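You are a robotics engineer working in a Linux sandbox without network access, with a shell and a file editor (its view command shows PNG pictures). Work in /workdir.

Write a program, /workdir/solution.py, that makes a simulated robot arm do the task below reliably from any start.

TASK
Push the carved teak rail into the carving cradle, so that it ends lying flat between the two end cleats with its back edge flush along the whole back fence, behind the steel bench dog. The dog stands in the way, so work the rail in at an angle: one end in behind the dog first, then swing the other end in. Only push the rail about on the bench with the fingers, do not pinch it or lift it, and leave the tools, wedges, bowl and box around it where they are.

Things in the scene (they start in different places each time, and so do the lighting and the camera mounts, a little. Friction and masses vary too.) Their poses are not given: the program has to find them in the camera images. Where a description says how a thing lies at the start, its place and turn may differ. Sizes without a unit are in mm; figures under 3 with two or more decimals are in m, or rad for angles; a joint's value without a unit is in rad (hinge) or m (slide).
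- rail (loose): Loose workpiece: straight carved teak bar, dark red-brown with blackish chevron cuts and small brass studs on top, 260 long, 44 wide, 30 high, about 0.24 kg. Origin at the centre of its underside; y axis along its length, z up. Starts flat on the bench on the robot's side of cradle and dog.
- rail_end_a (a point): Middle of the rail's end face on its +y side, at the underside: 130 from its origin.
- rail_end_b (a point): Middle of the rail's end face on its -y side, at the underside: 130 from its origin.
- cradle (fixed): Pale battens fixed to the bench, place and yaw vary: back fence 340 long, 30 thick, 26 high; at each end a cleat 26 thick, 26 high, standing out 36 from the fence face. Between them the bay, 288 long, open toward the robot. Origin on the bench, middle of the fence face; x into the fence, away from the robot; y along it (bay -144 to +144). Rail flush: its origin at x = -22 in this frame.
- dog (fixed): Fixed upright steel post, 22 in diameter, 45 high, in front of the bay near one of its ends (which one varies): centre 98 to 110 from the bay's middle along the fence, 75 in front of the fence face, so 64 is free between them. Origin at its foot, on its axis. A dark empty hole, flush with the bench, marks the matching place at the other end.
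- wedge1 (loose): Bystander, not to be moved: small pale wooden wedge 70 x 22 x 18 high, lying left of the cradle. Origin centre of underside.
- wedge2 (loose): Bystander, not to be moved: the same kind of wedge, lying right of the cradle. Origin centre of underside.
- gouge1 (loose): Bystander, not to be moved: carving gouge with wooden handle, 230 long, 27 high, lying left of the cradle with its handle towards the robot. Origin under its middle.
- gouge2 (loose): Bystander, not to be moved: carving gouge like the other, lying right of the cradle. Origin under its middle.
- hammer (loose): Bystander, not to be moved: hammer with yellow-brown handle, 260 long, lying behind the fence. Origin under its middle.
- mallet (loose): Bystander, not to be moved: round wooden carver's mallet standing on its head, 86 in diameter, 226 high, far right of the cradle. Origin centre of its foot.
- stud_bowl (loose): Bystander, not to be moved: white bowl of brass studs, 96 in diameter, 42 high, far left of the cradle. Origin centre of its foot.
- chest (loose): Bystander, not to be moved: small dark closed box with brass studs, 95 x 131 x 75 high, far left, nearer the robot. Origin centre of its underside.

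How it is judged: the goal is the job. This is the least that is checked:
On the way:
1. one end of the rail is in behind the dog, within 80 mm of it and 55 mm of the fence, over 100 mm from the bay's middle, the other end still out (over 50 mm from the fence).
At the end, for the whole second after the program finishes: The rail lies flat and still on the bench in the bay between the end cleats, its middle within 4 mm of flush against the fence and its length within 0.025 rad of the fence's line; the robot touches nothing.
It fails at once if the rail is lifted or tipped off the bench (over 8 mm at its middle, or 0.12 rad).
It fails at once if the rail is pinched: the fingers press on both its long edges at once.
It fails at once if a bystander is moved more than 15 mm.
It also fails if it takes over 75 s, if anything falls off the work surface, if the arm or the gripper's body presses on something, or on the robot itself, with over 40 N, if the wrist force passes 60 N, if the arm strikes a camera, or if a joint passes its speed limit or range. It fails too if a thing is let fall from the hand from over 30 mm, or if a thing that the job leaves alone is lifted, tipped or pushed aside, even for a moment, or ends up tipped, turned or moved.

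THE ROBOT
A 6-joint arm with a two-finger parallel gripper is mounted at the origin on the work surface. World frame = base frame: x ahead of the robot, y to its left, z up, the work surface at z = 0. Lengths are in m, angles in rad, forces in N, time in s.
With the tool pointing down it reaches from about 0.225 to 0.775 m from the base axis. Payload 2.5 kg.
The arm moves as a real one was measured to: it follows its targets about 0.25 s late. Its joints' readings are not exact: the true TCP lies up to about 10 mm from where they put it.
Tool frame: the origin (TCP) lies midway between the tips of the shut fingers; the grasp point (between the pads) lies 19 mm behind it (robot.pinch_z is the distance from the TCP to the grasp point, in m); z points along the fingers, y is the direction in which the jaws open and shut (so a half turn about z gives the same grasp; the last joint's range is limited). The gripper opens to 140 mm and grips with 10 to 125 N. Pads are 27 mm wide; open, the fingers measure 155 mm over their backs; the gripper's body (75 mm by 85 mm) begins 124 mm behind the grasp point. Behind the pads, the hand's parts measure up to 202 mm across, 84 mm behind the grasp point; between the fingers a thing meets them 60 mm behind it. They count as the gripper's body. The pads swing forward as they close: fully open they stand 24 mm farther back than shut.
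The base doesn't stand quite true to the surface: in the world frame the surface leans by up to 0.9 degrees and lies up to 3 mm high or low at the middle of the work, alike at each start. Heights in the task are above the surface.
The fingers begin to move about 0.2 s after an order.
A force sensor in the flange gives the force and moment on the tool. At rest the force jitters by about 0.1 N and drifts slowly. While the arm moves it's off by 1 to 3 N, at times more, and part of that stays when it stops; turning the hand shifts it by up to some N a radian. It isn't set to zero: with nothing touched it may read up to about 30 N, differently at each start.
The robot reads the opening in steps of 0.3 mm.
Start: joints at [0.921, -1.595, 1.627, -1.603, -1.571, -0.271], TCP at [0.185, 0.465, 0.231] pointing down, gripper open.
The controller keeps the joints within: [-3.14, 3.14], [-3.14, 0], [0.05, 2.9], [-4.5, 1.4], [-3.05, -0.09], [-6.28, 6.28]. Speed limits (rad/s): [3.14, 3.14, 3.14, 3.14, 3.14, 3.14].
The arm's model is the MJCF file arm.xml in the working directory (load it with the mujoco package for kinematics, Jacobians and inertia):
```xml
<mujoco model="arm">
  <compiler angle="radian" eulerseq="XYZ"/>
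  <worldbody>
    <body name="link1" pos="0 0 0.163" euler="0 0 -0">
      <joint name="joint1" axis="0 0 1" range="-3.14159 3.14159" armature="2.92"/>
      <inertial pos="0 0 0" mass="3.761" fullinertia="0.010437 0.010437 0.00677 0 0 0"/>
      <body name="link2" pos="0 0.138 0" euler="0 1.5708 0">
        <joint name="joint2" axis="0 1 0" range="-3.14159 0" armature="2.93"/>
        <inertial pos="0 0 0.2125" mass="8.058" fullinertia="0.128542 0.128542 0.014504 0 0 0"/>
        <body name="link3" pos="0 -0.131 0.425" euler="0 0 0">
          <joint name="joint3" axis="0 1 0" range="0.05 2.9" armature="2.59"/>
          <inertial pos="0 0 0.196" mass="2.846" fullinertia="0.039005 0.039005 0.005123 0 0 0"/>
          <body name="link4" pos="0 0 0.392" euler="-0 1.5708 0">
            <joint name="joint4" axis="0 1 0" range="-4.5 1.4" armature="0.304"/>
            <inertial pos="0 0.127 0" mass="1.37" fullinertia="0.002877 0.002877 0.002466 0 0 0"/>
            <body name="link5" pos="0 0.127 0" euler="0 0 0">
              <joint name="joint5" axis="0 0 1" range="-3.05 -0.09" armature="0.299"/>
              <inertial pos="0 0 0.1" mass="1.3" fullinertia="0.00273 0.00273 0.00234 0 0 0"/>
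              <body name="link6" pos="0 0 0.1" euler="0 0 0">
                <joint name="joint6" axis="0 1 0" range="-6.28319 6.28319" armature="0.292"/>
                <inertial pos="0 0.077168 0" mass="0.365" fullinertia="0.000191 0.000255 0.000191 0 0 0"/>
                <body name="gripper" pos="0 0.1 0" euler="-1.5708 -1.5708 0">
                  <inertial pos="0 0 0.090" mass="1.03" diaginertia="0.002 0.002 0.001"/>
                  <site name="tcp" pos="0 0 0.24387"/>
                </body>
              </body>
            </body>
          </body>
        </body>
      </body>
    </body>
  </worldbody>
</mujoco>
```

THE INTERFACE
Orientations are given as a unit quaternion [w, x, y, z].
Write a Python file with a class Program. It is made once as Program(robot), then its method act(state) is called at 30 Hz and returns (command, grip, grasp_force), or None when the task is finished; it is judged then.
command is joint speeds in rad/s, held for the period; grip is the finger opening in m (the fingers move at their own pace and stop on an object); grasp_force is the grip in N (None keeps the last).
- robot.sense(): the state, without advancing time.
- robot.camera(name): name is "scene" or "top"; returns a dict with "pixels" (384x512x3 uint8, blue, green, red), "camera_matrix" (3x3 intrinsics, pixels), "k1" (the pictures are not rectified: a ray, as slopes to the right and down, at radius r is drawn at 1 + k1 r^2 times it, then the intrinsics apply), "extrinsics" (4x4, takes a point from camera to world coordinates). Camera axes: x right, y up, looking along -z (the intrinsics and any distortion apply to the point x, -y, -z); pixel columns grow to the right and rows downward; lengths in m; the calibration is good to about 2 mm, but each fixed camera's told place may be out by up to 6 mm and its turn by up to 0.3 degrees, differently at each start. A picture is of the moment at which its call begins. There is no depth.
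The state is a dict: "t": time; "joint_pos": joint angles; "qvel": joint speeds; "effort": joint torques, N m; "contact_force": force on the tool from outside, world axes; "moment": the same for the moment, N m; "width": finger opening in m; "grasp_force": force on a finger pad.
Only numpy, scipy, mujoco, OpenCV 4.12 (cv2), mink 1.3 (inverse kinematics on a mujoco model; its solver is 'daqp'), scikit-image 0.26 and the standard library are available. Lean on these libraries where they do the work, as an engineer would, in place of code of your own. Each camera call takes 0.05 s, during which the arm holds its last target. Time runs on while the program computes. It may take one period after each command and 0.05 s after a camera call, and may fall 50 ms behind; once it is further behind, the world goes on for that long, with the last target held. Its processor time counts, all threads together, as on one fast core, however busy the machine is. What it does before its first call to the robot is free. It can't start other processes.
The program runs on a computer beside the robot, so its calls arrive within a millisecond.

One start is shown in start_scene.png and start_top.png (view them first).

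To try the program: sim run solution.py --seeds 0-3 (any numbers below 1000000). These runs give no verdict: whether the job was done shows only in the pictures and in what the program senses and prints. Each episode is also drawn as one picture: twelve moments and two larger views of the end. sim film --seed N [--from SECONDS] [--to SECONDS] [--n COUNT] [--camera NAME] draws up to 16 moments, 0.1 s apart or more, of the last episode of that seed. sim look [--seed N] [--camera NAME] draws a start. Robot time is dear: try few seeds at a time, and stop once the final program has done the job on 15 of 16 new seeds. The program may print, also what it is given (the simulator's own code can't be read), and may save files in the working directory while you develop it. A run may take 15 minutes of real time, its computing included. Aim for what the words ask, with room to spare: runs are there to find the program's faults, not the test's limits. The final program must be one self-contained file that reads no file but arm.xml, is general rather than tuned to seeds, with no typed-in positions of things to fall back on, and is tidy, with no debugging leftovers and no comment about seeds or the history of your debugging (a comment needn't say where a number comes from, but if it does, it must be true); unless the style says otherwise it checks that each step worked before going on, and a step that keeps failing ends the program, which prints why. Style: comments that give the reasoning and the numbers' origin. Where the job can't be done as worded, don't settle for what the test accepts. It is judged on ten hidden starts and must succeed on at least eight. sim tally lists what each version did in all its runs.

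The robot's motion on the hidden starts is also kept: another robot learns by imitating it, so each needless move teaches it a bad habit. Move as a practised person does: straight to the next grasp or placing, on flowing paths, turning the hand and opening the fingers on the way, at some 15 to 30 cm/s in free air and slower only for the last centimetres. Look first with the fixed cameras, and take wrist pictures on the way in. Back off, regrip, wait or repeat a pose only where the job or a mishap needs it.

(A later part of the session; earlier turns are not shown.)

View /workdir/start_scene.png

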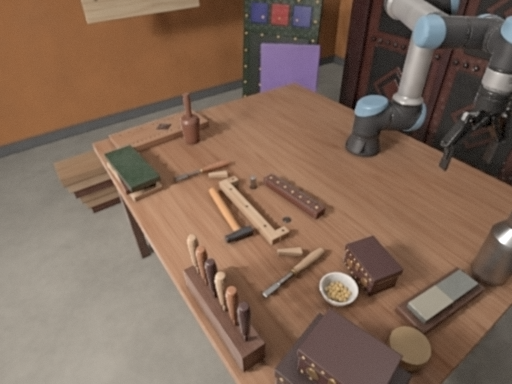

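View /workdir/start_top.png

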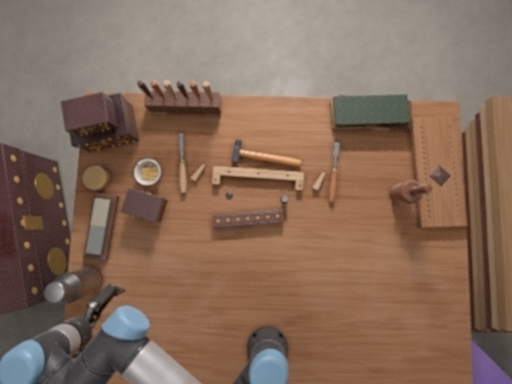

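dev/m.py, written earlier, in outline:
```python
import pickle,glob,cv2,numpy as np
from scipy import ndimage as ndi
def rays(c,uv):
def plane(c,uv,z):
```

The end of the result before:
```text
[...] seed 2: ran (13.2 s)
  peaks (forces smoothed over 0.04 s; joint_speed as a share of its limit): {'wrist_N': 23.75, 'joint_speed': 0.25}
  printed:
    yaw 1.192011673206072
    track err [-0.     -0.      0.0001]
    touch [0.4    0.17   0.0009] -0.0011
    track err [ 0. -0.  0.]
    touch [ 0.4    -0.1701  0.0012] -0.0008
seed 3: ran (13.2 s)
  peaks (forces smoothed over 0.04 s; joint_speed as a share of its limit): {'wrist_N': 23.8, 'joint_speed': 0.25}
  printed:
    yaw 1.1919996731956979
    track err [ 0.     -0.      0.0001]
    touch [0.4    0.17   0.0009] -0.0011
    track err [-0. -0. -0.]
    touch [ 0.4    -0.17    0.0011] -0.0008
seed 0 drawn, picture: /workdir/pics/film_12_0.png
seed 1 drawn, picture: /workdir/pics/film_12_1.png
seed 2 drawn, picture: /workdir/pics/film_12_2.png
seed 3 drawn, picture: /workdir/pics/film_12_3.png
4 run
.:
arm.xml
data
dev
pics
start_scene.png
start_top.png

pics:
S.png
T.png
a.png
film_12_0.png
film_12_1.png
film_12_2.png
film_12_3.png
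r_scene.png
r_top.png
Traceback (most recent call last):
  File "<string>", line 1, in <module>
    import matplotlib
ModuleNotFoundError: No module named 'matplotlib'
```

```bash
cd /workdir; cat > dev/m3.py <<'E'
from m import *
from scipy.optimize import least_squares
L,pics=pickle.load(open('data/p_340615.pkl','rb'));L=np.array(L)
for r in L[0:80:4]: print(round(r[0],2),r[1:4]*1000,r[5:8]*1000,r[8:11]-L[0,8:11],round(r[11],3))
i=np.argmax(L[:200,10])
for r in L[i-12:i+8]: print(round(r[0],2),round(r[3]*1000,2),round(r[7]*1000,2),r[8:11]-L[0,8:11])
t=L[:75,0]
for dl in np.arange(.2,.3,.01): print(round(dl,2),np.abs(np.interp(t-dl,t+1/30,L[:75,2])-L[:75,6]).max()*1000)
def proj(c,W):
    E=c['extrinsics'];q=(W-E[:3,3])@E[:3,:3];s=np.c_[q[:,0],-q[:,1]]/-q[:,2:]
    s*=1+c['k1']*(s**2).sum(1,keepdims=True);K=c['camera_matrix'];return s*K[0,0]+K[:2,2]
rows=[]
for (p,R),cs in pics:
    row=[]
    for n,c in cs.items():
        uv=proj(c,p[None])[0];x0,y0=(uv-[70,90]).astype(int)
        im=cv2.resize(c['pixels'][y0:y0+140,x0:x0+140],None,fx=5,fy=5,interpolation=cv2.INTER_CUBIC)
        cv2.circle(im,tuple(int(a) for a in (uv-[x0,y0]+.5)*5),3,(0,255,0),-1);row.append(im)
    rows.append(np.hstack(row))
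cv2.imwrite('pics/a.png',np.vstack(rows))
E
python dev/m3.py
```

View /workdir/pics/a.png

View /workdir/pics/film_12_0.png

```text
0.0 [184.9 464.5 231.2] [184.9 464.6 231.2] [0. 0. 0.] 0.14
0.13 [186.  463.1 230.3] [184.9 464.6 231.2] [-0.1 -0.1  0.1] 0.14
0.27 [190.6 456.7 226.6] [185.3 464.1 230.9] [-0.1  0.  -0.4] 0.126
0.4 [200.3 443.5 218.9] [187.3 461.3 229.3] [-0.6  0.5  0.4] 0.093
0.53 [215.4 422.8 206.9] [192.8 454.  225.1] [-0.4  1.2 -0.8] 0.06
0.67 [235.5 395.3 190.9] [203.  440.5 217.2] [-0.1  1.   0.7] 0.026
0.8 [259.5 362.5 171.9] [218.4 420.3 205.4] [ 0.2  0.6 -0.1] 0.0
0.93 [285.7 326.5 150.9] [238.6 393.8 189.9] [ 1.3 -0.4 -1. ] 0.0
1.07 [312.5 289.8 129.7] [262.4 362.4 171.5] [2.3 0.7 0.2] 0.0
1.2 [337.8 255.1 109.5] [288.1 328.  151.2] [ 4.5 -0.5 -0.5] 0.0
1.33 [360.  224.7  91.8] [314.  292.9 130.6] [ 3.1 -2.2 -0.5] 0.0
1.47 [377.7 200.5  77.7] [338.2 259.5 111.1] [ 5.2 -3.5 -0.5] 0.0
1.6 [390.1 183.5  67.9] [359.2 229.8  94. ] [ 5.7 -3.4 -0.1] 0.0
1.73 [397.2 173.9  62.3] [375.8 205.8  80.2] [ 6.7 -4.6 -0.4] 0.0
1.87 [399.8 170.3  60.2] [387.6 188.6  70.4] [ 6.5 -5.7 -0.4] 0.0
2.0 [400.  170.   59.9] [394.6 178.   64.5] [ 6.1 -6.  -0.2] 0.0
2.13 [400.  170.   54.1] [398.  173.   61.7] [ 5.8 -5.7 -0.1] 0.0
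2.27 [400. 170.  38.] [399.4 171.1  58.7] [ 5.6 -5.7  0.8] 0.0
2.4 [400.  170.   21.9] [400.1 170.4  50.3] [ 5.9 -5.7  0.1] 0.0
2.53 [400.  170.   16.1] [400.2 170.2  36.9] [ 4.7 -6.   0.3] 0.0
5.1 1.33 3.52 [ 5.7 -5.9 -0.1]
5.13 1.07 3.25 [ 5.6 -6.  -0.1]
5.17 0.8 2.99 [ 5.6 -6.5 -0. ]
5.2 0.53 2.71 [ 5.7 -6.1 -0.1]
5.23 0.27 2.45 [ 5.9 -6.1  0.4]
5.27 -0.0 2.18 [ 6.1 -6.2  0.3]
5.3 -0.27 1.92 [ 6.1 -5.9 -0. ]
5.33 -0.53 1.65 [ 5.9 -5.9  0.1]
5.37 -0.8 1.38 [ 6.1 -5.8  0.2]
5.4 -1.07 1.12 [ 5.8 -5.6 -0.2]
5.43 1.93 0.87 [ 3.4 -6.3  7.6]
5.47 1.98 0.77 [-2.  -7.1 18.6]
5.5 2.28 0.72 [-5.3 -7.7 25. ]
5.53 2.98 0.77 [-3.2 -7.6 19.5]
5.57 4.14 0.84 [ 0.5 -7.1 10.9]
5.6 5.73 0.93 [ 3.8 -6.6  3.1]
5.63 7.67 1.08 [ 5.8 -5.8 -0.1]
5.67 9.84 1.39 [ 6.2 -5.9  0.2]
5.7 12.09 1.87 [ 5.8 -6.  -0.2]
5.73 14.26 2.56 [ 6.4 -6.2  0.3]
0.2 12.415102611373518
0.21 10.00374961418421
0.22 7.799697373500253
0.23 5.8781942188726175
0.24 4.357160340207472
0.25 5.459791009411131
0.26 7.467818138216398
0.27 9.707599474856
0.28 12.072523897152188
0.29 14.52146079871719
```

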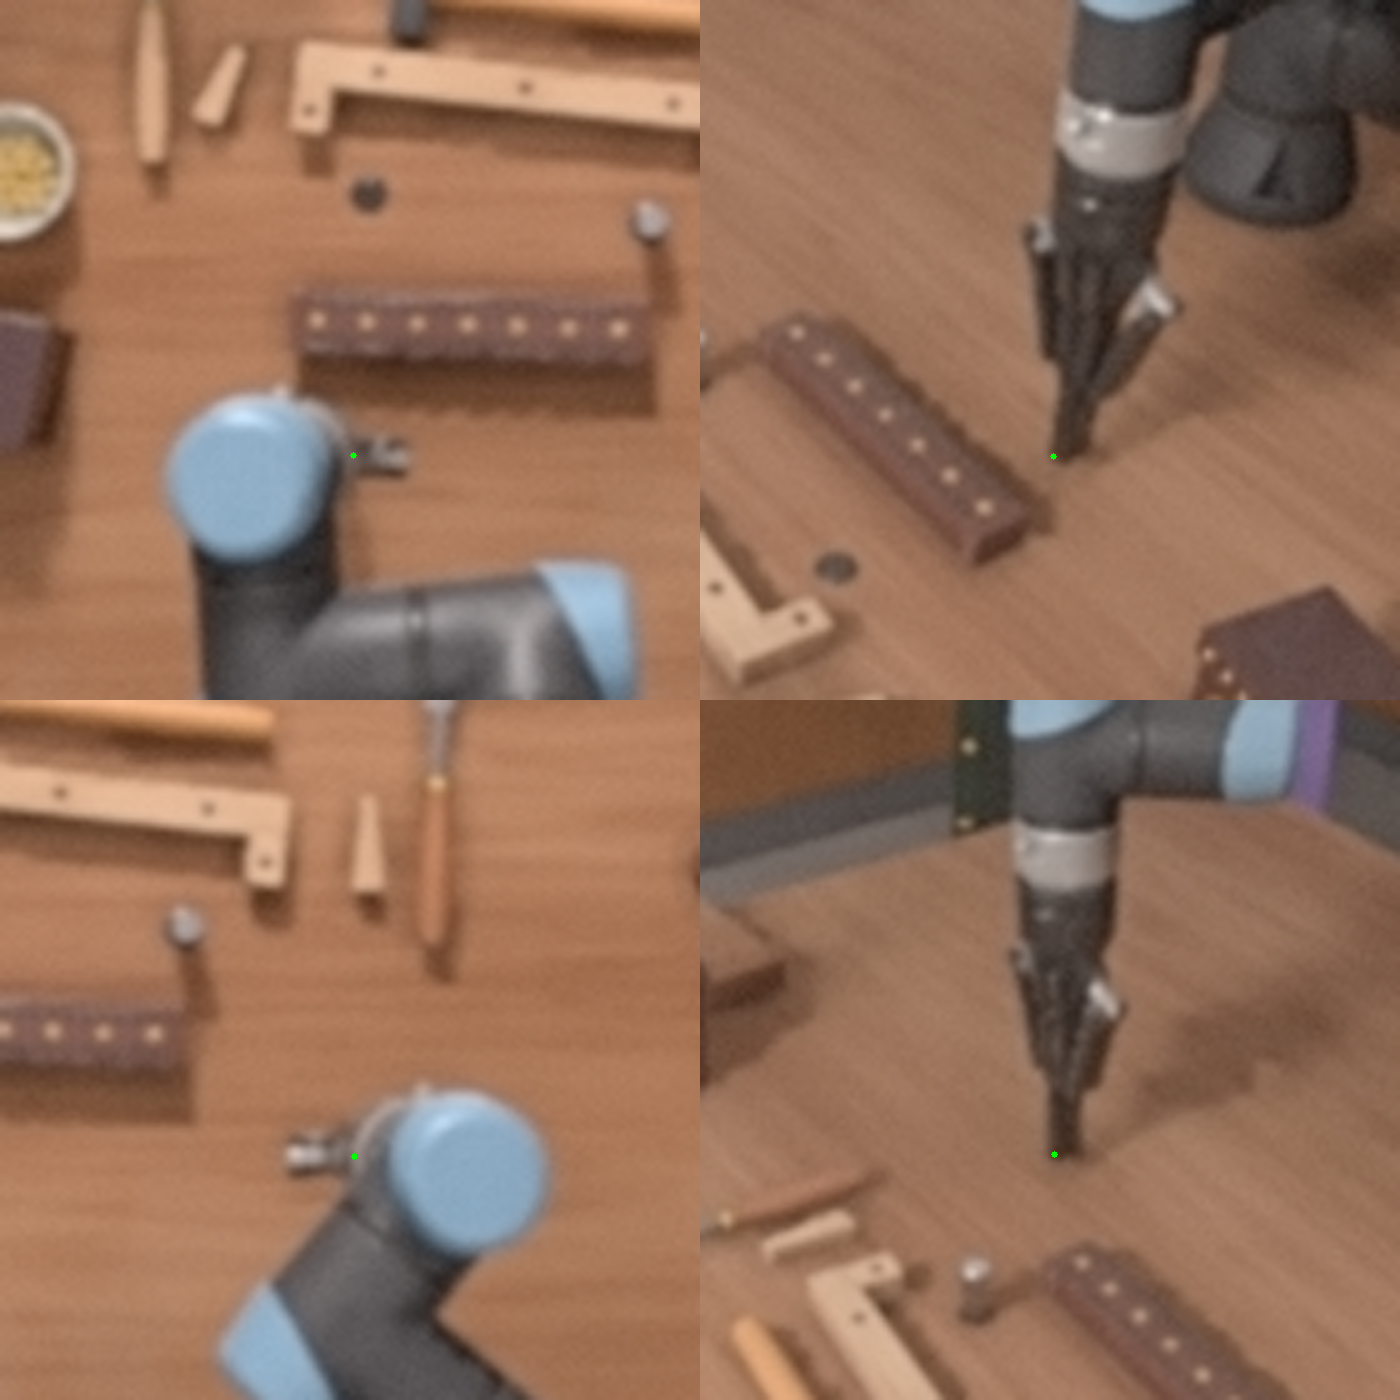

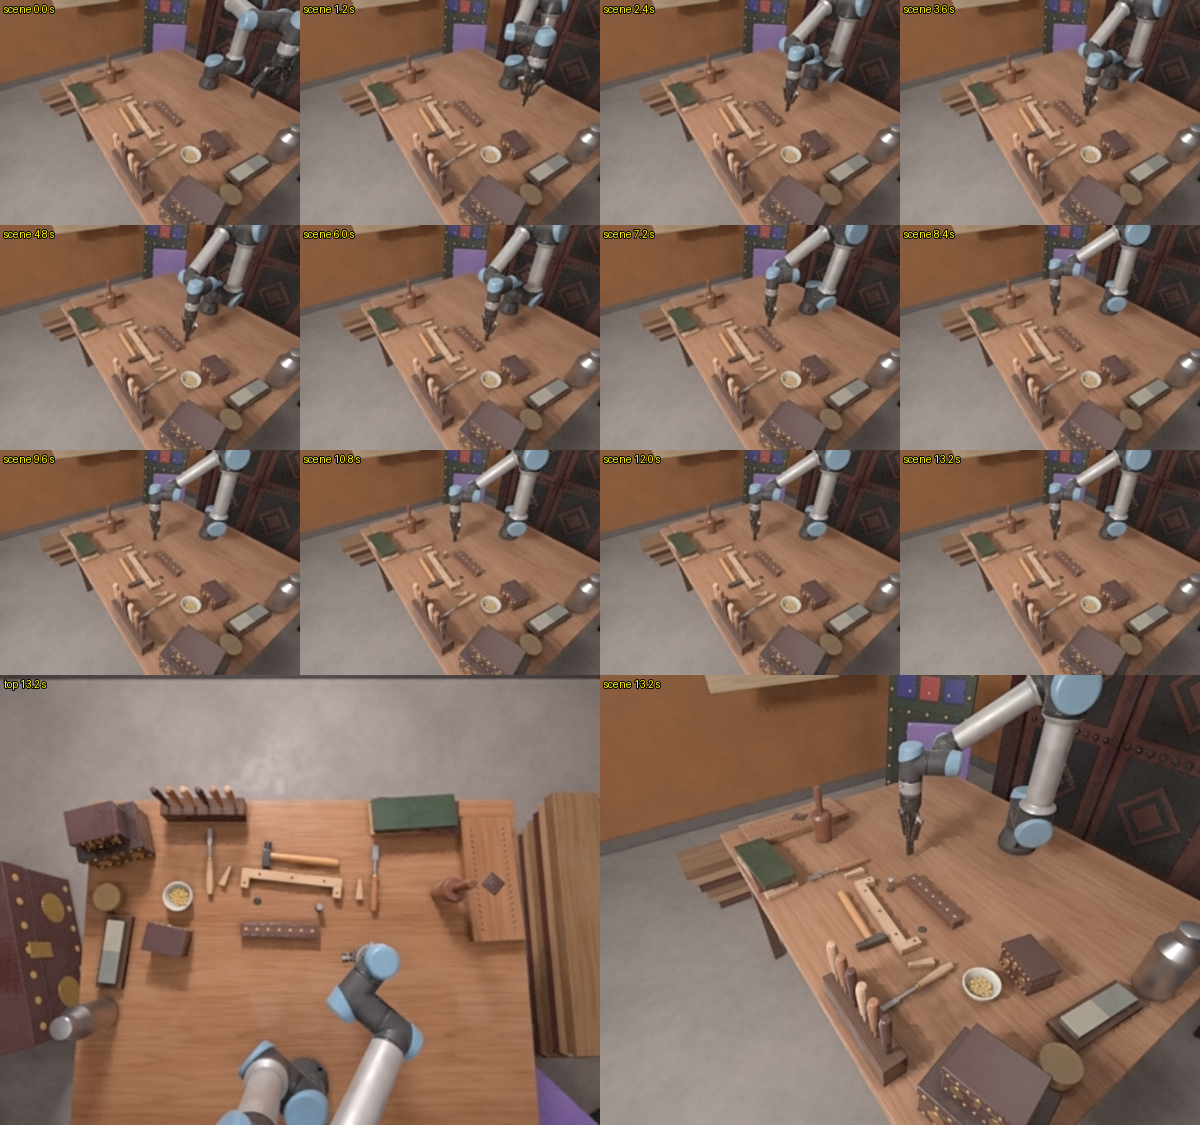

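```bash
cd /workdir; cat > solution.py <<'E'
"""Push the teak rail into the carving cradle, behind the bench dog.

Four strokes, with the fingertips just above the bench throughout:
  1. draw back: push the end nearer the dog (the lead end) until it can pass the dog;
  2. turn in:   two spread fingers on the front edge aim it at the gap behind the dog;
  3. slide in:  push the other end (the tail) until the lead end is behind the dog;
  4. swing in:  push the front edge until the rail is felt to bear on the fence.
After each stroke the cameras measure the rail, and its pose decides the next stroke.

Planning is done in the "bay frame": the cradle's frame, mirrored if need be so that
the dog is at +y. A planar pose is (x, y, yaw). Units are m, rad, s and N.
"""
from collections import Counter, deque

import cv2
import mink
import mujoco
import numpy as np
from scipy import ndimage
from scipy.optimize import brentq
from scipy.spatial import cKDTree

DT = 1 / 30

# Sizes from the task description.
HALF_LENGTH, HALF_WIDTH = 0.130, 0.022
HALF_BAY = 0.144
DOG_X, DOG_RADIUS, DOG_HEIGHT = -0.075, 0.011, 0.045
DOG_Y_RANGE = (0.098, 0.110)
REACH = (0.225, 0.775)
PAD_HALF_WIDTH = 0.0135
PAD_THICKNESS = 0.0075  # (155 over the backs - 140 opening) / 2

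# Marks on top of the rail and the cradle, in their own frames, measured in the pictures.
STUDS = np.c_[np.zeros(7), np.linspace(-0.110, 0.110, 7)]
SCREWS = np.array([[0.015, -0.110], [0.015, 0.0], [0.015, 0.110],
                   [-0.020, -0.157], [-0.020, 0.157]])
STUD_Z, SCREW_Z = 0.031, 0.026
MATCH_RADIUS = 0.004  # about one pixel on the bench

# Distance of the TCP from the rail's middle when the fingers touch an edge or an end.
AT_EDGE = HALF_WIDTH + PAD_HALF_WIDTH
AT_END = HALF_LENGTH + PAD_THICKNESS

# The way in. With the lead end at ENTRY_END and this slant, the rail has about 5 mm to
# spare on each side between fence and dog, its tail passes well in front of the far
# cleat, and it ends up centred in the bay once it is swung in.
ENTRY_YAW = -0.28
ENTRY_END = np.array([-0.026, HALF_LENGTH])

PUSH_Z = 0.013  # fingertips below the rail's mid-height, so that it slides and does not tip
CLEAR_Z = 0.075  # fingertips well above the dog, the tallest thing at the bay
SPREAD = 0.080  # two contacts this far apart steer the rail's yaw
BERTH = 0.016  # gap kept from the rail when going round it

# Speeds. The creep is slow because the arm is stiff and stops late.
V_AIR, V_ROUND, V_PUSH, V_TOUCH, V_CREEP = 0.28, 0.16, 0.08, 0.04, 0.007
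BLEND_STEPS = 9  # corners and changes of speed are smoothed over 0.3 s
LEAD = 0.12  # about half of the arm's lag was measured to be first-order: aim this far ahead

# Both forces are above the sensor's 3 N error in motion plus the rail's drag (it weighs 2.4 N).
SEAT_FORCE, BLOCK_FORCE = 6.0, 14.0
MAX_TRIES = 3


class Failure(Exception):
    """The job cannot be carried on; the message says why."""


# ---------------------------------------------------------------- planar geometry

def rotation(yaw):
    c, s = np.cos(yaw), np.sin(yaw)
    return np.array([[c, -s], [s, c]])


def from_local(pose, points):
    return np.asarray(points) @ rotation(pose[2]).T + pose[:2]


def to_local(pose, points):
    return (np.asarray(points) - pose[:2]) @ rotation(pose[2])


def shifted(rail, distance):
    """The rail's pose after sliding along its own length, lead end first."""
    return np.r_[from_local(rail, (0, distance)), rail[2]]


def lead_end(rail):
    return from_local(rail, (0, HALF_LENGTH))


def rail_from_lead_end(end, yaw):
    return shifted(np.r_[end, yaw], -HALF_LENGTH)


def turning_arc(rail):
    """Rail poses along the arc that ends on the line of the way in.

    The rail always moves square to its edge, so the push does not depend on friction
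    at the fingers.
    """
    share = np.linspace(0, 1, 25)
    turn = (ENTRY_YAW - rail[2]) * share
    heading = rail[2] + turn / 2
    chords = (share * np.sinc(turn / (2 * np.pi)))[:, None] * np.c_[np.cos(heading), np.sin(heading)]
    across = rotation(ENTRY_YAW)[:, 0]
    length = (ENTRY_END - rail[:2]) @ across / (chords[-1] @ across)
    return np.c_[rail[:2] + length * chords, rail[2] + turn]


def room_at_dog(rail, dog):
    """Gap between lead end and dog as the rail is turned in; negative if they would meet."""
    seen = np.array([to_local(pose, dog) for pose in turning_arc(rail)])
    abreast = seen[:, 0] < HALF_WIDTH + DOG_RADIUS
    return seen[abreast, 1].min() - HALF_LENGTH - DOG_RADIUS


# ---------------------------------------------------------------- vision

class Picture:
    """One camera picture with its calibration."""

    def __init__(self, shot):
        self.pixels = shot["pixels"].astype(np.float32)
        self.matrix = np.asarray(shot["camera_matrix"], float)
        self.distortion = np.array([shot["k1"], 0, 0, 0], float)
        self.origin = shot["extrinsics"][:3, 3]
        self.axes = shot["extrinsics"][:3, :3] * [1, -1, -1]  # OpenCV's camera axes

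    def colours(self, xy, z):
        """Blue, green and red seen at world points of height z."""
        points = (np.c_[xy, np.full(len(xy), z)] - self.origin) @ self.axes
        uv, _ = cv2.projectPoints(points, np.zeros(3), np.zeros(3), self.matrix, self.distortion)
        return cv2.remap(self.pixels, uv.astype(np.float32), None, cv2.INTER_LINEAR)[:, 0]

    def spots(self, bright, z):
        """World x, y of the small bright or dark spots in reach, taken to lie at height z."""
        # The logarithm takes out the lighting; the hat filter, all that is wider than a mark.
        level = np.log(self.pixels[:, :, 1] + 10)
        hat = cv2.morphologyEx(level, cv2.MORPH_TOPHAT if bright else cv2.MORPH_BLACKHAT,
                               np.ones((5, 5), np.uint8))
        hat = cv2.GaussianBlur(hat, (0, 0), 1.0)
        # A spot curves in every direction, a line does not: use the weaker curvature.
        xx, yy = cv2.Sobel(hat, -1, 2, 0, ksize=1), cv2.Sobel(hat, -1, 0, 2, ksize=1)
        xy = cv2.Sobel(hat, -1, 1, 1, ksize=3) / 4
        strength = -(xx + yy) / 2 - np.hypot((xx - yy) / 2, xy)
        least = 0.04 if bright else 0.02  # under half of what a typical stud or screw gives
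        v, u = np.nonzero((strength > least) & (strength == cv2.dilate(strength, None)))
        # One Newton step to the peak places it to a fraction of a pixel.
        du = -cv2.Sobel(hat, -1, 1, 0, ksize=1)[v, u] / (2 * xx[v, u])
        dv = -cv2.Sobel(hat, -1, 0, 1, ksize=1)[v, u] / (2 * yy[v, u])
        uv = np.c_[u + du.clip(-1, 1), v + dv.clip(-1, 1)]
        if not len(uv):
            return uv
        slopes = cv2.undistortPoints(uv[:, None], self.matrix, self.distortion)[:, 0]
        rays = np.c_[slopes, np.ones(len(slopes))] @ self.axes.T
        points = self.origin[:2] + rays[:, :2] * (z - self.origin[2]) / rays[:, 2:]
        # The far screws may lie a little beyond the arm's reach.
        return points[(points[:, 0] > REACH[0]) & (np.hypot(*points.T) < REACH[1] + 0.05)]


def fit_pattern(pattern, spots, least, expected=None):
    """The pose that lays `pattern` on the most spots, or None if on fewer than `least`.

    Every pair of spots is tried as every pair of marks the same distance apart. Poses
    face away from the robot. Where hidden marks leave a tie, the pose nearest to
    `expected` wins.
    """
    if len(spots) < least:
        return None
    a, b = np.triu_indices(len(pattern), 1)
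    marks, seen = pattern @ [1, 1j], spots @ [1, 1j]  # complex numbers: a product is a turn
    mark_spans, seen_spans = marks[b] - marks[a], seen[None] - seen[:, None]
    i, j, k = np.nonzero(abs(abs(seen_spans)[:, :, None] - abs(mark_spans)) < MATCH_RADIUS)
    turns = np.exp(1j * np.angle(seen_spans[i, j] / mark_spans[k]))
    places = seen[i] - turns * marks[a[k]]
    if expected is None:
        surprise = np.zeros(len(places))
        plausible = turns.real > 0
    else:
        surprise = abs(places - complex(*expected[:2]))
        plausible = (surprise < 0.1) & (abs(np.angle(turns) - expected[2]) < 0.5)
    if not plausible.any():
        return None
    laid = places[plausible, None] + turns[plausible, None] * marks
    miss, nearest = cKDTree(spots).query(np.stack([laid.real, laid.imag], -1))
    hit = miss < MATCH_RADIUS
    # A hit counts 1/2 to 1; being one stud's pitch from the expected place costs a little less.
    score = (hit * (1 - 0.5 * (miss / MATCH_RADIUS) ** 2)).sum(1) - 12 * surprise[plausible]
    best = score.argmax()
    if hit[best].sum() < least:
        return None
    marks, seen = marks[hit[best]], seen[nearest[best][hit[best]]]
    yaw = np.angle(np.vdot(marks - marks.mean(), seen - seen.mean()))  # least squares
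    place = seen.mean() - np.exp(1j * yaw) * marks.mean()
    return np.array([place.real, place.imag, yaw]), len(marks)


class Vision:
    """Finds cradle and dog once, and the rail whenever asked.

    Each camera measures the rail against the cradle as it sees it itself, which cancels
    the error of its mount.
    """

    def __init__(self, robot):
        self.robot = robot
        self.take_pictures()
        self.cradle_in = {}
        for name, picture in self.pictures.items():
            # The top view comes first and guides the slanting one, which can miss the far screws.
            guide = self.cradle_in.get("top")
            fit = fit_pattern(SCREWS, picture.spots(False, SCREW_Z), 4 if guide is None else 3, guide)
            if fit is None:
                raise Failure(f"the {name} camera does not show the cradle")
            self.cradle_in[name] = fit[0]
        # An error in height shifts the slanting view but hardly the top one, so that counts more.
        self.cradle = 0.65 * self.cradle_in["top"] + 0.35 * self.cradle_in["scene"]
        self.side, self.dog = self.find_dog()

    def take_pictures(self):
        self.pictures = {name: Picture(self.robot.camera(name)) for name in ("top", "scene")}

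    def find_dog(self):
        """The dog's side of the cradle (+1 or -1) and its place in the bay frame."""
        disc = np.mgrid[-1:1:9j, -1:1:9j].reshape(2, -1).T
        disc = DOG_RADIUS * disc[np.hypot(*disc.T) <= 1]

        def steel(name, y):
            """High for pale grey; wood, shadow and the dark hole all have far less blue."""
            top = from_local(self.cradle_in[name], disc + (DOG_X, y))
            blue, _, red = self.pictures[name].colours(top, DOG_HEIGHT).mean(0)
            return blue - 0.55 * red  # about zero on the bench

        places = np.linspace(*DOG_Y_RANGE, 13)
        y = max(np.r_[places, -places], key=lambda y: steel("top", y) + steel("scene", y))
        return np.sign(y), np.array([DOG_X, abs(y)])

    def find_rail(self, expected=None):
        """The rail's pose in the bay frame, from the latest pictures."""
        fits = []
        for name, picture in self.pictures.items():
            spots = to_local(self.cradle_in[name], picture.spots(True, STUD_Z)) * (1, self.side)
            spots = spots[abs(spots[:, 1]) < 2 * HALF_BAY]  # not the studs of bowl and box
            fit = fit_pattern(STUDS, spots, len(STUDS) if expected is None else 4, expected)
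            if fit is not None:
                fits.append(fit)
        if not fits:
            raise Failure("neither camera shows the rail")
        most = max(count for _, count in fits)
        return np.mean([pose for pose, count in fits if count == most], axis=0)


# ---------------------------------------------------------------- arm

class Arm:
    """Turns world poses of the downward-pointing hand into joint speeds."""

    def __init__(self):
        model = mujoco.MjModel.from_xml_path("arm.xml")
        self.target = mink.Configuration(model)
        self.measured = mink.Configuration(model)
        self.task = mink.FrameTask("tcp", "site", position_cost=1.0, orientation_cost=0.3)

    def pose(self, joints):
        """Position and yaw of the TCP. At yaw 0 the jaws open along y."""
        self.measured.update(joints)
        tcp = self.measured.get_transform_frame_to_world("tcp", "site")
        return tcp.translation(), tcp.rotation().compute_yaw_radians()

    def speeds_to(self, position, yaw):
        before = self.target.q
        down = mink.SO3.from_rpy_radians(np.pi, 0, yaw)
        self.task.set_target(mink.SE3.from_rotation_and_translation(down, position))
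        for _ in range(2):
            step = mink.solve_ik(self.target, [self.task], DT, "daqp", damping=1e-8)
            self.target.integrate_inplace(step, DT)
        return (self.target.q - before) / DT


def tip_rise(opening):
    """The pads swing on an arc, 24 mm back at 140 mm open; a parabola is close enough."""
    return 0.024 * (opening / 0.140) ** 2


def beside(rail, x, y, opening=0.0, z=PUSH_Z):
    """A hand pose (x, y, yaw, fingertip height, opening), placed in the rail's frame."""
    return np.r_[from_local(rail, (x, y)), rail[2], z, opening]


def timed_path(start, legs):
    """One hand pose per period along legs of (pose, speed), flowing through the corners."""
    poses = np.array([start] + [pose for pose, _ in legs])
    # Turning and opening count as travel too, so neither is ever abrupt.
    lengths = np.linalg.norm(np.diff(poses, axis=0) * (1, 1, 0.1, 1, 0.5), axis=1)
    times = np.r_[0, np.cumsum(lengths / [speed for _, speed in legs])]
    ticks = np.arange(-(BLEND_STEPS // 2), times[-1] / DT + BLEND_STEPS // 2 + 1) * DT
    path = np.column_stack([np.interp(ticks, times, column) for column in poses.T])
    window = np.hanning(BLEND_STEPS + 2)[1:-1]
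    return ndimage.convolve1d(path, window / window.sum(), axis=0, mode="nearest")


# ---------------------------------------------------------------- the job

class Program:
    def __init__(self, robot):
        self.robot = robot
        self.arm = Arm()
        self.job = self.run()
        self.forces = deque(maxlen=15)  # half a second: too short for the sensor to drift much
        self.state = self.vision = None
        self.hand = None  # the hand's ordered pose in the bay frame
        self.hand_error = np.zeros(2)  # true place of the hand minus its place by joints and cameras

    def act(self, state):
        self.state = state
        self.forces.append(np.array(state["contact_force"]))
        return next(self.job, None)

    def run(self):
        try:
            yield from self.seat_rail()
            print("The rail lies flush against the fence.")
        except Failure as failure:
            print(f"Stopped: {failure}.")
        if self.hand is not None and self.hand[3] < CLEAR_Z:
            yield from self.withdraw()

    def seat_rail(self):
        self.vision = Vision(self.robot)
        rail = self.vision.find_rail()
        self.arm.target.update(self.state["joint_pos"])
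        self.hand = self.measured_hand()
        tries = Counter()
        while (stroke := self.next_stroke(rail)) is not None:
            name = stroke.__name__.replace("_", " ")
            if tries[name] == MAX_TRIES:
                raise Failure(f"'{name}' did not work in {MAX_TRIES} tries")
            tries[name] += 1
            expected = yield from stroke(rail)
            self.vision.take_pictures()
            before, rail = rail, self.vision.find_rail(expected)
            if np.linalg.norm(rail[:2] - before[:2]) > MATCH_RADIUS:
                self.learn_hand_error(rail)

    def next_stroke(self, rail):
        """The stroke that the rail's pose calls for, or None if the rail is home."""
        # The limits for "flush" leave room for the cameras' error of about 1 mm.
        if rail[0] > -HALF_WIDTH - 0.0025 and abs(rail[2]) < 0.015:
            return None
        if to_local(rail, self.vision.dog)[0] < -(HALF_WIDTH + DOG_RADIUS):
            # Aimed behind the dog. The tail may swing in once it would miss its cleat by 6 mm.
            deep_enough = lead_end(rail)[1] - 2 * HALF_LENGTH > -HALF_BAY + 0.006
            return self.swing_in if deep_enough else self.slide_in
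        return self.turn_in if room_at_dog(rail, self.vision.dog) > 0.004 else self.draw_back

    def learn_hand_error(self, rail):
        """The fingers still touch the face they pushed, so that face shows where they truly are."""
        hand = to_local(rail, self.measured_hand()[:2])
        gaps = abs(hand) - (AT_EDGE, AT_END)
        face = gaps.argmax()
        if abs(gaps[face]) < 0.025:  # more than joints and cameras can be out: no contact
            correction = -gaps[face] * np.sign(hand[face]) * rotation(rail[2])[:, face]
            self.hand_error += correction
            self.hand[:2] += correction

    # Strokes. Each returns the pose in which it should have left the rail.

    def draw_back(self, rail):
        # The hand's error is not known yet, so aim for a generous gap at the dog.
        distance = brentq(lambda d: room_at_dog(shifted(rail, -d), self.vision.dog) - 0.016,
                          0, 2 * HALF_LENGTH, xtol=1e-4)
        goal = shifted(rail, -distance)
        yield from self.follow(self.way_to(rail, 0, AT_END) + [(beside(goal, 0, AT_END), V_PUSH)])
        return goal

    def turn_in(self, rail):
        arc = turning_arc(rail)
        contact = (-AT_EDGE, 0.010, SPREAD)  # a little towards the lead end, which has further to go
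        push = [(beside(pose, *contact), V_PUSH) for pose in arc[1:]]
        yield from self.follow(self.way_to(rail, *contact) + push)
        return arc[-1]

    def slide_in(self, rail):
        distance = (ENTRY_END[1] - lead_end(rail)[1]) / np.cos(rail[2])
        near, goal = shifted(rail, max(distance - 0.012, 0)), shifted(rail, distance)
        push = [(beside(near, 0, -AT_END), V_PUSH), (beside(goal, 0, -AT_END), V_TOUCH)]
        yield from self.follow(self.way_to(rail, 0, -AT_END) + push)
        return goal

    def swing_in(self, rail):
        # Pushed between middle and tail, the rail pivots near its lead end; and whichever
        # end meets the fence first, the same push then closes the other.
        contact = (-AT_EDGE, -0.045)
        end = lead_end(rail)
        near = np.array([-HALF_WIDTH - 0.003, ENTRY_END[1]])  # the last 3 mm are done by feel
        arc = [rail_from_lead_end(end + share * (near - end), (1 - share) * rail[2])
               for share in np.linspace(0.1, 1, 10)]
        push = [(beside(pose, *contact), speed)
                for pose, speed in zip(arc, np.linspace(V_PUSH, V_TOUCH, len(arc)))]
        beyond = np.array([-HALF_WIDTH + 0.006, 0, 0])
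        yield from self.follow(self.way_to(rail, *contact) + push + [(beside(beyond, *contact), V_CREEP)],
                               until_seated=True)
        return np.array([-HALF_WIDTH, 0, 0])

    def withdraw(self):
        """Back off before rising, so that the fingers do not drag the rail up."""
        opening = self.hand[4]
        yield from self.follow([(beside(self.hand, -BERTH, 0, opening, self.hand[3]), V_PUSH),
                                (beside(self.hand, -2 * BERTH, 0, opening, CLEAR_Z), V_ROUND)])

    # Motion.

    def way_to(self, rail, x, y, opening=0.0):
        """Legs that bring the fingers up to the rail at (x, y), on an end or the front edge."""
        lane_x, lane_y = -AT_EDGE - BERTH, AT_END + BERTH
        to_end = np.sign(y) if x == 0 else 0
        outward = np.array([0, to_end]) if to_end else np.array([-1, 0])

        def off(gap, z=PUSH_Z):
            return beside(rail, *(outward * gap + (x, y)), opening, z)

        if self.hand[3] > 2 * PUSH_Z:
            # From the air: one curve (a quadratic Bezier) that ends coming straight down,
            # with 25 mm allowed for the errors of joints and cameras.
            above, bend = off(0.025, DOG_HEIGHT), off(0.025, 2 * CLEAR_Z)
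            curve = [(1 - s) ** 2 * self.hand + 2 * s * (1 - s) * bend + s ** 2 * above
                     for s in np.linspace(0.05, 1, 20)]
            return [(pose, V_AIR) for pose in curve] + [(off(0.025), V_PUSH), (off(0), V_PUSH)]

        # On the bench: step back from the rail and go round its front, away from dog and cradle.
        now_x, now_y = to_local(rail, self.hand[:2])
        from_end = np.sign(now_y) if abs(now_y) - AT_END > -now_x - AT_EDGE else 0
        if from_end == to_end and np.hypot(now_x - x, now_y - y) < BERTH / 2:
            return []  # already there: just push on
        if from_end:
            corners = [beside(rail, now_x, from_end * lane_y)]
        else:
            corners = [beside(rail, lane_x, now_y, self.hand[4])]
        if from_end != to_end:
            corners += [beside(rail, lane_x, end * lane_y) for end in (from_end, to_end) if end]
        legs = [(pose, V_ROUND) for pose in corners + [off(BERTH)]]
        return legs + [(off(BERTH / 4), V_PUSH), (off(0), V_TOUCH)]

    def follow(self, legs, until_seated=False):
        """Move along the legs and come to rest; stop short if the hand meets resistance."""
        path = timed_path(self.hand, legs)
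        rates = np.gradient(path, DT, axis=0)
        for pose, rate in zip(path, rates):
            if self.resistance(rate) > (SEAT_FORCE if until_seated else BLOCK_FORCE):
                # The target runs ahead of the arm; taking it back ends the pressing at once.
                self.hand[:4] = self.measured_hand()[:4]
                break
            self.hand = pose.copy()
            yield self.command(pose + LEAD * rate)
        for _ in range(4):  # the part of the arm's lag that LEAD does not take out
            yield self.command(self.hand)

    def resistance(self, rate):
        """How much the force against the hand's motion has grown in the last half second."""
        motion = np.r_[rotation(self.vision.cradle[2]) @ (rate[:2] * (1, self.vision.side)), rate[3]]
        return (self.forces[0] - self.forces[-1]) @ motion / (np.linalg.norm(motion) + 1e-9)

    def command(self, hand):
        cradle, side = self.vision.cradle, self.vision.side
        xy = from_local(cradle, (hand[:2] - self.hand_error) * (1, side))
        opening = max(hand[4], 0.0)
        speeds = self.arm.speeds_to(np.r_[xy, hand[3] - tip_rise(opening)], cradle[2] + side * hand[2])
        return speeds, opening, None

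    def measured_hand(self):
        cradle, side = self.vision.cradle, self.vision.side
        position, yaw = self.arm.pose(self.state["joint_pos"])
        xy = to_local(cradle, position[:2]) * (1, side) + self.hand_error
        opening = self.state["width"]
        return np.r_[xy, side * (yaw - cradle[2]), position[2] + tip_rise(opening), opening]
E
cat > dev/tv.py <<'E'
import sys,pickle,glob,time;sys.path.insert(0,'.')
from solution import *
np.set_printoptions(precision=1,suppress=True,linewidth=200)
class R:
    def __init__(s,d):s.d=d
    def camera(s,n):return s.d[n]
import os
for f in sorted(glob.glob('data/g_*.pkl'),key=os.path.getmtime):
    d=pickle.load(open(f,'rb'));t=time.process_time()
    v=Vision(R(d));r=v.find_rail();t=time.process_time()-t
    per=[fit_pattern(STUDS,to_local(v.cradle_in[n],p.spots(True,STUD_Z))*(1,v.side),4,r) for n,p in v.pictures.items()]
    cn=[(fit_pattern(SCREWS,p.spots(False,SCREW_Z),3,v.cradle)[1],len(p.spots(False,SCREW_Z))) for p in v.pictures.values()]
    print(f[7:13],v.cradle*1e3,(v.cradle_in['top']-v.cradle_in['scene'])*1e3,cn,v.side*round(v.dog[1]*1e3),'rail',r*1e3,(per[0][0]-per[1][0])*1e3*[1,v.side,v.side],per[0][1],per[1][1],round(room_at_dog(r,v.dog)*1e3),round(t,3))
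E
python dev/tv.py
```

```text
af5dd1 [637.6  75.6 -95.4] [ 5.5 -8.8 -5.1] [(5, 68), (5, 134)] 106.0 rail [-160.5   -2.8  -28.7] [-2.6 -2.6  0.6] 7 7 -24 0.025
30c5b3 [ 630.9 -119.1   22.7] [-0.7 -4.4 -4.2] [(5, 65), (4, 120)] 105.0 rail [-153.7   -2.7   82.2] [-1.7 -1.3  2.7] 7 7 -31 0.022
bc5cf8 [654.2  62.4 110. ] [-8.3  4.1  0.1] [(5, 78), (5, 142)] 101.0 rail [-154.3  -11.4  -72.1] [-3.4 -1.8 -8.8] 7 6 -20 0.023
340615 [ 650.    43.  -117.9] [13.2  5.  -2.1] [(5, 76), (5, 94)] -102.0 rail [-164.5  -22.4  -82.7] [-0.1 -1.7 -1.6] 7 7 -6 0.019
e81769 [ 642.9  -36.6 -101.7] [-1.3  2.9 -8.3] [(5, 69), (5, 116)] -98.0 rail [-154.3    2.8 -175.1] [ 0.5 -1.7 -2.6] 7 7 -32 0.021
921308 [669.7  35.4 -53.8] [-1.7  5.2 -4.2] [(5, 94), (5, 154)] 103.0 rail [-159.1   -3.6  141.3] [-0.6 -1.7  1.5] 7 7 -35 0.021
29592f [637.9 -10.4 -26.1] [-6.3 -0.5  0.2] [(5, 69), (5, 94)] 107.0 rail [-147.4  -27.7  117.2] [-1.  -1.8 -1. ] 7 7 -6 0.021
48d428 [635.9  61.  -63.9] [ 3.7 -3.   4.6] [(5, 66), (5, 129)] -99.0 rail [-158.7   13.8    0. ] [-0.2 -1.3  3.9] 7 7 -49 0.02
```

```bash
cd /workdir; sed -i 's/STUD_Z, SCREW_Z = 0.031, 0.026/STUD_Z, SCREW_Z = 0.030, 0.026/' solution.py
cat > dev/tail.py <<'E'

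import pickle, hashlib
np.set_printoptions(precision=1,suppress=True,linewidth=200)
_P=Program
class Program(_P):
    def __init__(s,r):
        super().__init__(r); s.log=[]; s.pics=[]
    def next_stroke(s,rail):
        o=super().next_stroke(rail); v=s.vision
        if not s.pics: print('cradle',v.cradle*1e3,'side',v.side,'dog',v.dog*1e3)
        per=[fit_pattern(STUDS,to_local(v.cradle_in[n],p.spots(True,STUD_Z))*(1,v.side),4,rail) for n,p in v.pictures.items()]
        print(f"t={s.state['t']:.1f} rail",rail*1e3,'lead',lead_end(rail)*1e3,'room',round(room_at_dog(rail,v.dog)*1e3),'err',s.hand_error*1e3,[None if p is None else (p[1],(p[0]-rail)*1e3) for p in per],'->',o and o.__name__)
        s.pics.append({n:p.pixels.astype(np.uint8) for n,p in v.pictures.items()})
        return o
    def act(s,st):
        o=super().act(st)
        if s.hand is not None: s.log.append(np.r_[st['t'],s.hand,s.measured_hand(),st['contact_force']])
        if o is None and s.vision:
            s.vision.take_pictures(); s.next_stroke(s.vision.find_rail(np.array([-.022,0,0])))
            h=hashlib.md5(s.vision.pictures['top'].origin.tobytes()).hexdigest()[:4]; print('log',h)
            pickle.dump((np.array(s.log),s.pics),open(f'data/r_{h}.pkl','wb'))
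        return o
E
cat solution.py dev/tail.py > dev/dbg.py; sim run dev/dbg.py --seeds 0-2
```

```text
seed 0: ran (16.17 s)
  peaks (forces smoothed over 0.04 s; joint_speed as a share of its limit): {'wrist_N': 15.08, 'joint_speed': 0.23}
  printed:
    cradle [ 650.    43.  -117.9] side -1.0 dog [-75. 102.]
    t=0.0 rail [-164.8  -21.9  -82.7] lead [-154.1  107.6] room -6 err [0. 0.] [(7, array([0.3, 0.4, 0.8])), (7, array([-0.3, -0.4, -0.8]))] -> draw_back
    t=4.0 rail [-167.8  -50.6  -84.8] lead [-156.8   78.9] room 23 err [-0.6 -7.1] [(5, array([0.6, 0.3, 5.2])), (7, array([0., 0., 0.]))] -> turn_in
    t=7.3 rail [ -83.8  -66.8 -279.4] lead [-48.   58.2] room 24 err [-1.4 -6.8] [(4, array([ 0.8, -0.7, -1.7])), (7, array([0., 0., 0.]))] -> slide_in
    t=10.7 rail [ -62.4    4.9 -280.7] lead [-26.4 129.8] room -51 err [-1.4 -6.5] [(6, array([ 0.7, -0.4,  1.6])), (7, array([0., 0., 0.]))] -> swing_in
    t=14.1 rail [-21.7  -0.3   6.2] lead [-22.6 129.7] room -52 err [-1.5 -6.5] [(4, array([ 1.1, -0.7,  2.1])), (7, array([0., 0., 0.]))] -> None
    The rail lies flush against the fence.
    t=14.8 rail [-21.8  -0.2   6.5] lead [-22.7 129.8] room -52 err [-1.5 -6.5] [(4, array([ 0.8, -0.4, -2.8])), (7, array([0., 0., 0.]))] -> None
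    log 2179
seed 1: ran (14.57 s)
  peaks (forces smoothed over 0.04 s; joint_speed as a share of its limit): {'wrist_N': 42.0, 'joint_speed': 0.18}
  printed:
    cradle [654.2  62.4 110. ] side 1.0 dog [-75. 101.]
    t=0.0 rail [-154.2  -11.4  -72.1] lead [-144.9  118.3] room -20 err [0. 0.] [(7, array([0., 0., 0.])), (6, array([2.5, 1. , 8.8]))] -> draw_back
    t=3.5 rail [-152.9  -32.4  -66. ] lead [-144.3   97.3] room 0 err [ 1.  14.6] [(6, array([-2. , -0.5, -8.5])), (7, array([0., 0., 0.]))] -> draw_back
    t=4.2 rail [-151.4  -47.4  -65. ] lead [-143.    82.3] room 15 err [ 1.  14.9] [(6, array([-2.8, -1. , -6.3])), (7, array([0., 0., 0.]))] -> turn_in
    t=7.3 rail [ -80.4  -60.4 -272.2] lead [-45.5  64.8] room 16 err [ 1.6 14.7] [(4, array([-1.1, -0.5, -3.9])), (7, array([0., 0., 0.]))] -> slide_in
    t=10.6 rail [ -54.8   40.1 -255.1] lead [-22.  165.9] room -88 err [ 1.6 14.7] [(6, array([ -0.2,  -0.2, -12.9])), (7, array([0., 0., 0.]))] -> swing_in
    t=11.3 rail [ -72.8   18.1 -388. ] lead [-23.6 138.4] room -65 err [ 0.9 13.2] [(6, array([-0.6,  0.6, -3.3])), (6, array([ 0.6, -0.6,  3.3]))] -> swing_in
    t=11.8 rail [ -68.    16.3 -349.4] lead [-23.5 138.4] room -64 err [ 2.8 18.4] [(6, array([-0.4, -0. ,  0.9])), (6, array([ 0.4,  0. , -0.9]))] -> swing_in
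    t=12.0 rail [ -67.5   16.5 -348.1] lead [-23.1 138.7] room -64 err [ 2.8 18.4] [(6, array([-1. , -0.3, -0.5])), (7, array([0., 0., 0.]))] -> swing_in
    Stopped: 'swing in' did not work in 3 tries.
    t=13.2 rail [ -67.2   16.4 -345.5] lead [-23.2 138.7] room -64 err [ 2.8 18.4] [(6, array([-1.2, -0.1, -3.2])), (7, array([0., 0., 0.]))] -> swing_in
    log bd1a
seed 2: ran (16.13 s)
  peaks (forces smoothed over 0.04 s; joint_speed as a share of its limit): {'wrist_N': 16.54, 'joint_speed': 0.17}
  printed:
    cradle [637.6  75.6 -95.4] side 1.0 dog [-75. 106.]
    t=0.0 rail [-160.8   -3.3  -28.7] lead [-157.1  126.6] room -24 err [0. 0.] [(7, array([-0.9, -0.8,  0.3])), (7, array([ 0.9,  0.8, -0.3]))] -> draw_back
    t=3.5 rail [-159.8  -30.6  -31.6] lead [-155.7   99.3] room 3 err [ 0.4 12.3] [(6, array([-2. , -1.8,  7.9])), (7, array([0., 0., 0.]))] -> draw_back
    t=4.2 rail [-158.9  -42.7  -38.1] lead [-153.9   87.3] room 15 err [ 0.4 12.8] [(6, array([-2.1, -2.2,  3.2])), (7, array([0., 0., 0.]))] -> turn_in
    t=7.4 rail [ -75.8  -56.4 -284.1] lead [-39.3  68.4] room 15 err [ 4.3 11.6] [None, (7, array([0., 0., 0.]))] -> slide_in
    t=10.6 rail [ -57.4    5.2 -286.9] lead [-20.6 129.9] room -49 err [ 4.4 12. ] [(6, array([-0.2, -0. ,  3.5])), (7, array([0., 0., 0.]))] -> swing_in
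    t=14.1 rail [-21.6   0.3  -5.3] lead [-20.9 130.3] room -49 err [ 3.6 12. ] [(4, array([ 0.7,  0. , 12.3])), (7, array([0., 0., 0.]))] -> None
    The rail lies flush against the fence.
    t=14.7 rail [-21.7   0.1  -1.8] lead [-21.5 130.1] room -48 err [ 3.6 12. ] [(4, array([ 0.4, -0.1,  3.2])), (7, array([0., 0., 0.]))] -> None
    log 470e
seed 0 drawn, picture: /workdir/pics/film_15_0.png
seed 1 drawn, picture: /workdir/pics/film_15_1.png
seed 2 drawn, picture: /workdir/pics/film_15_2.png
3 run
```

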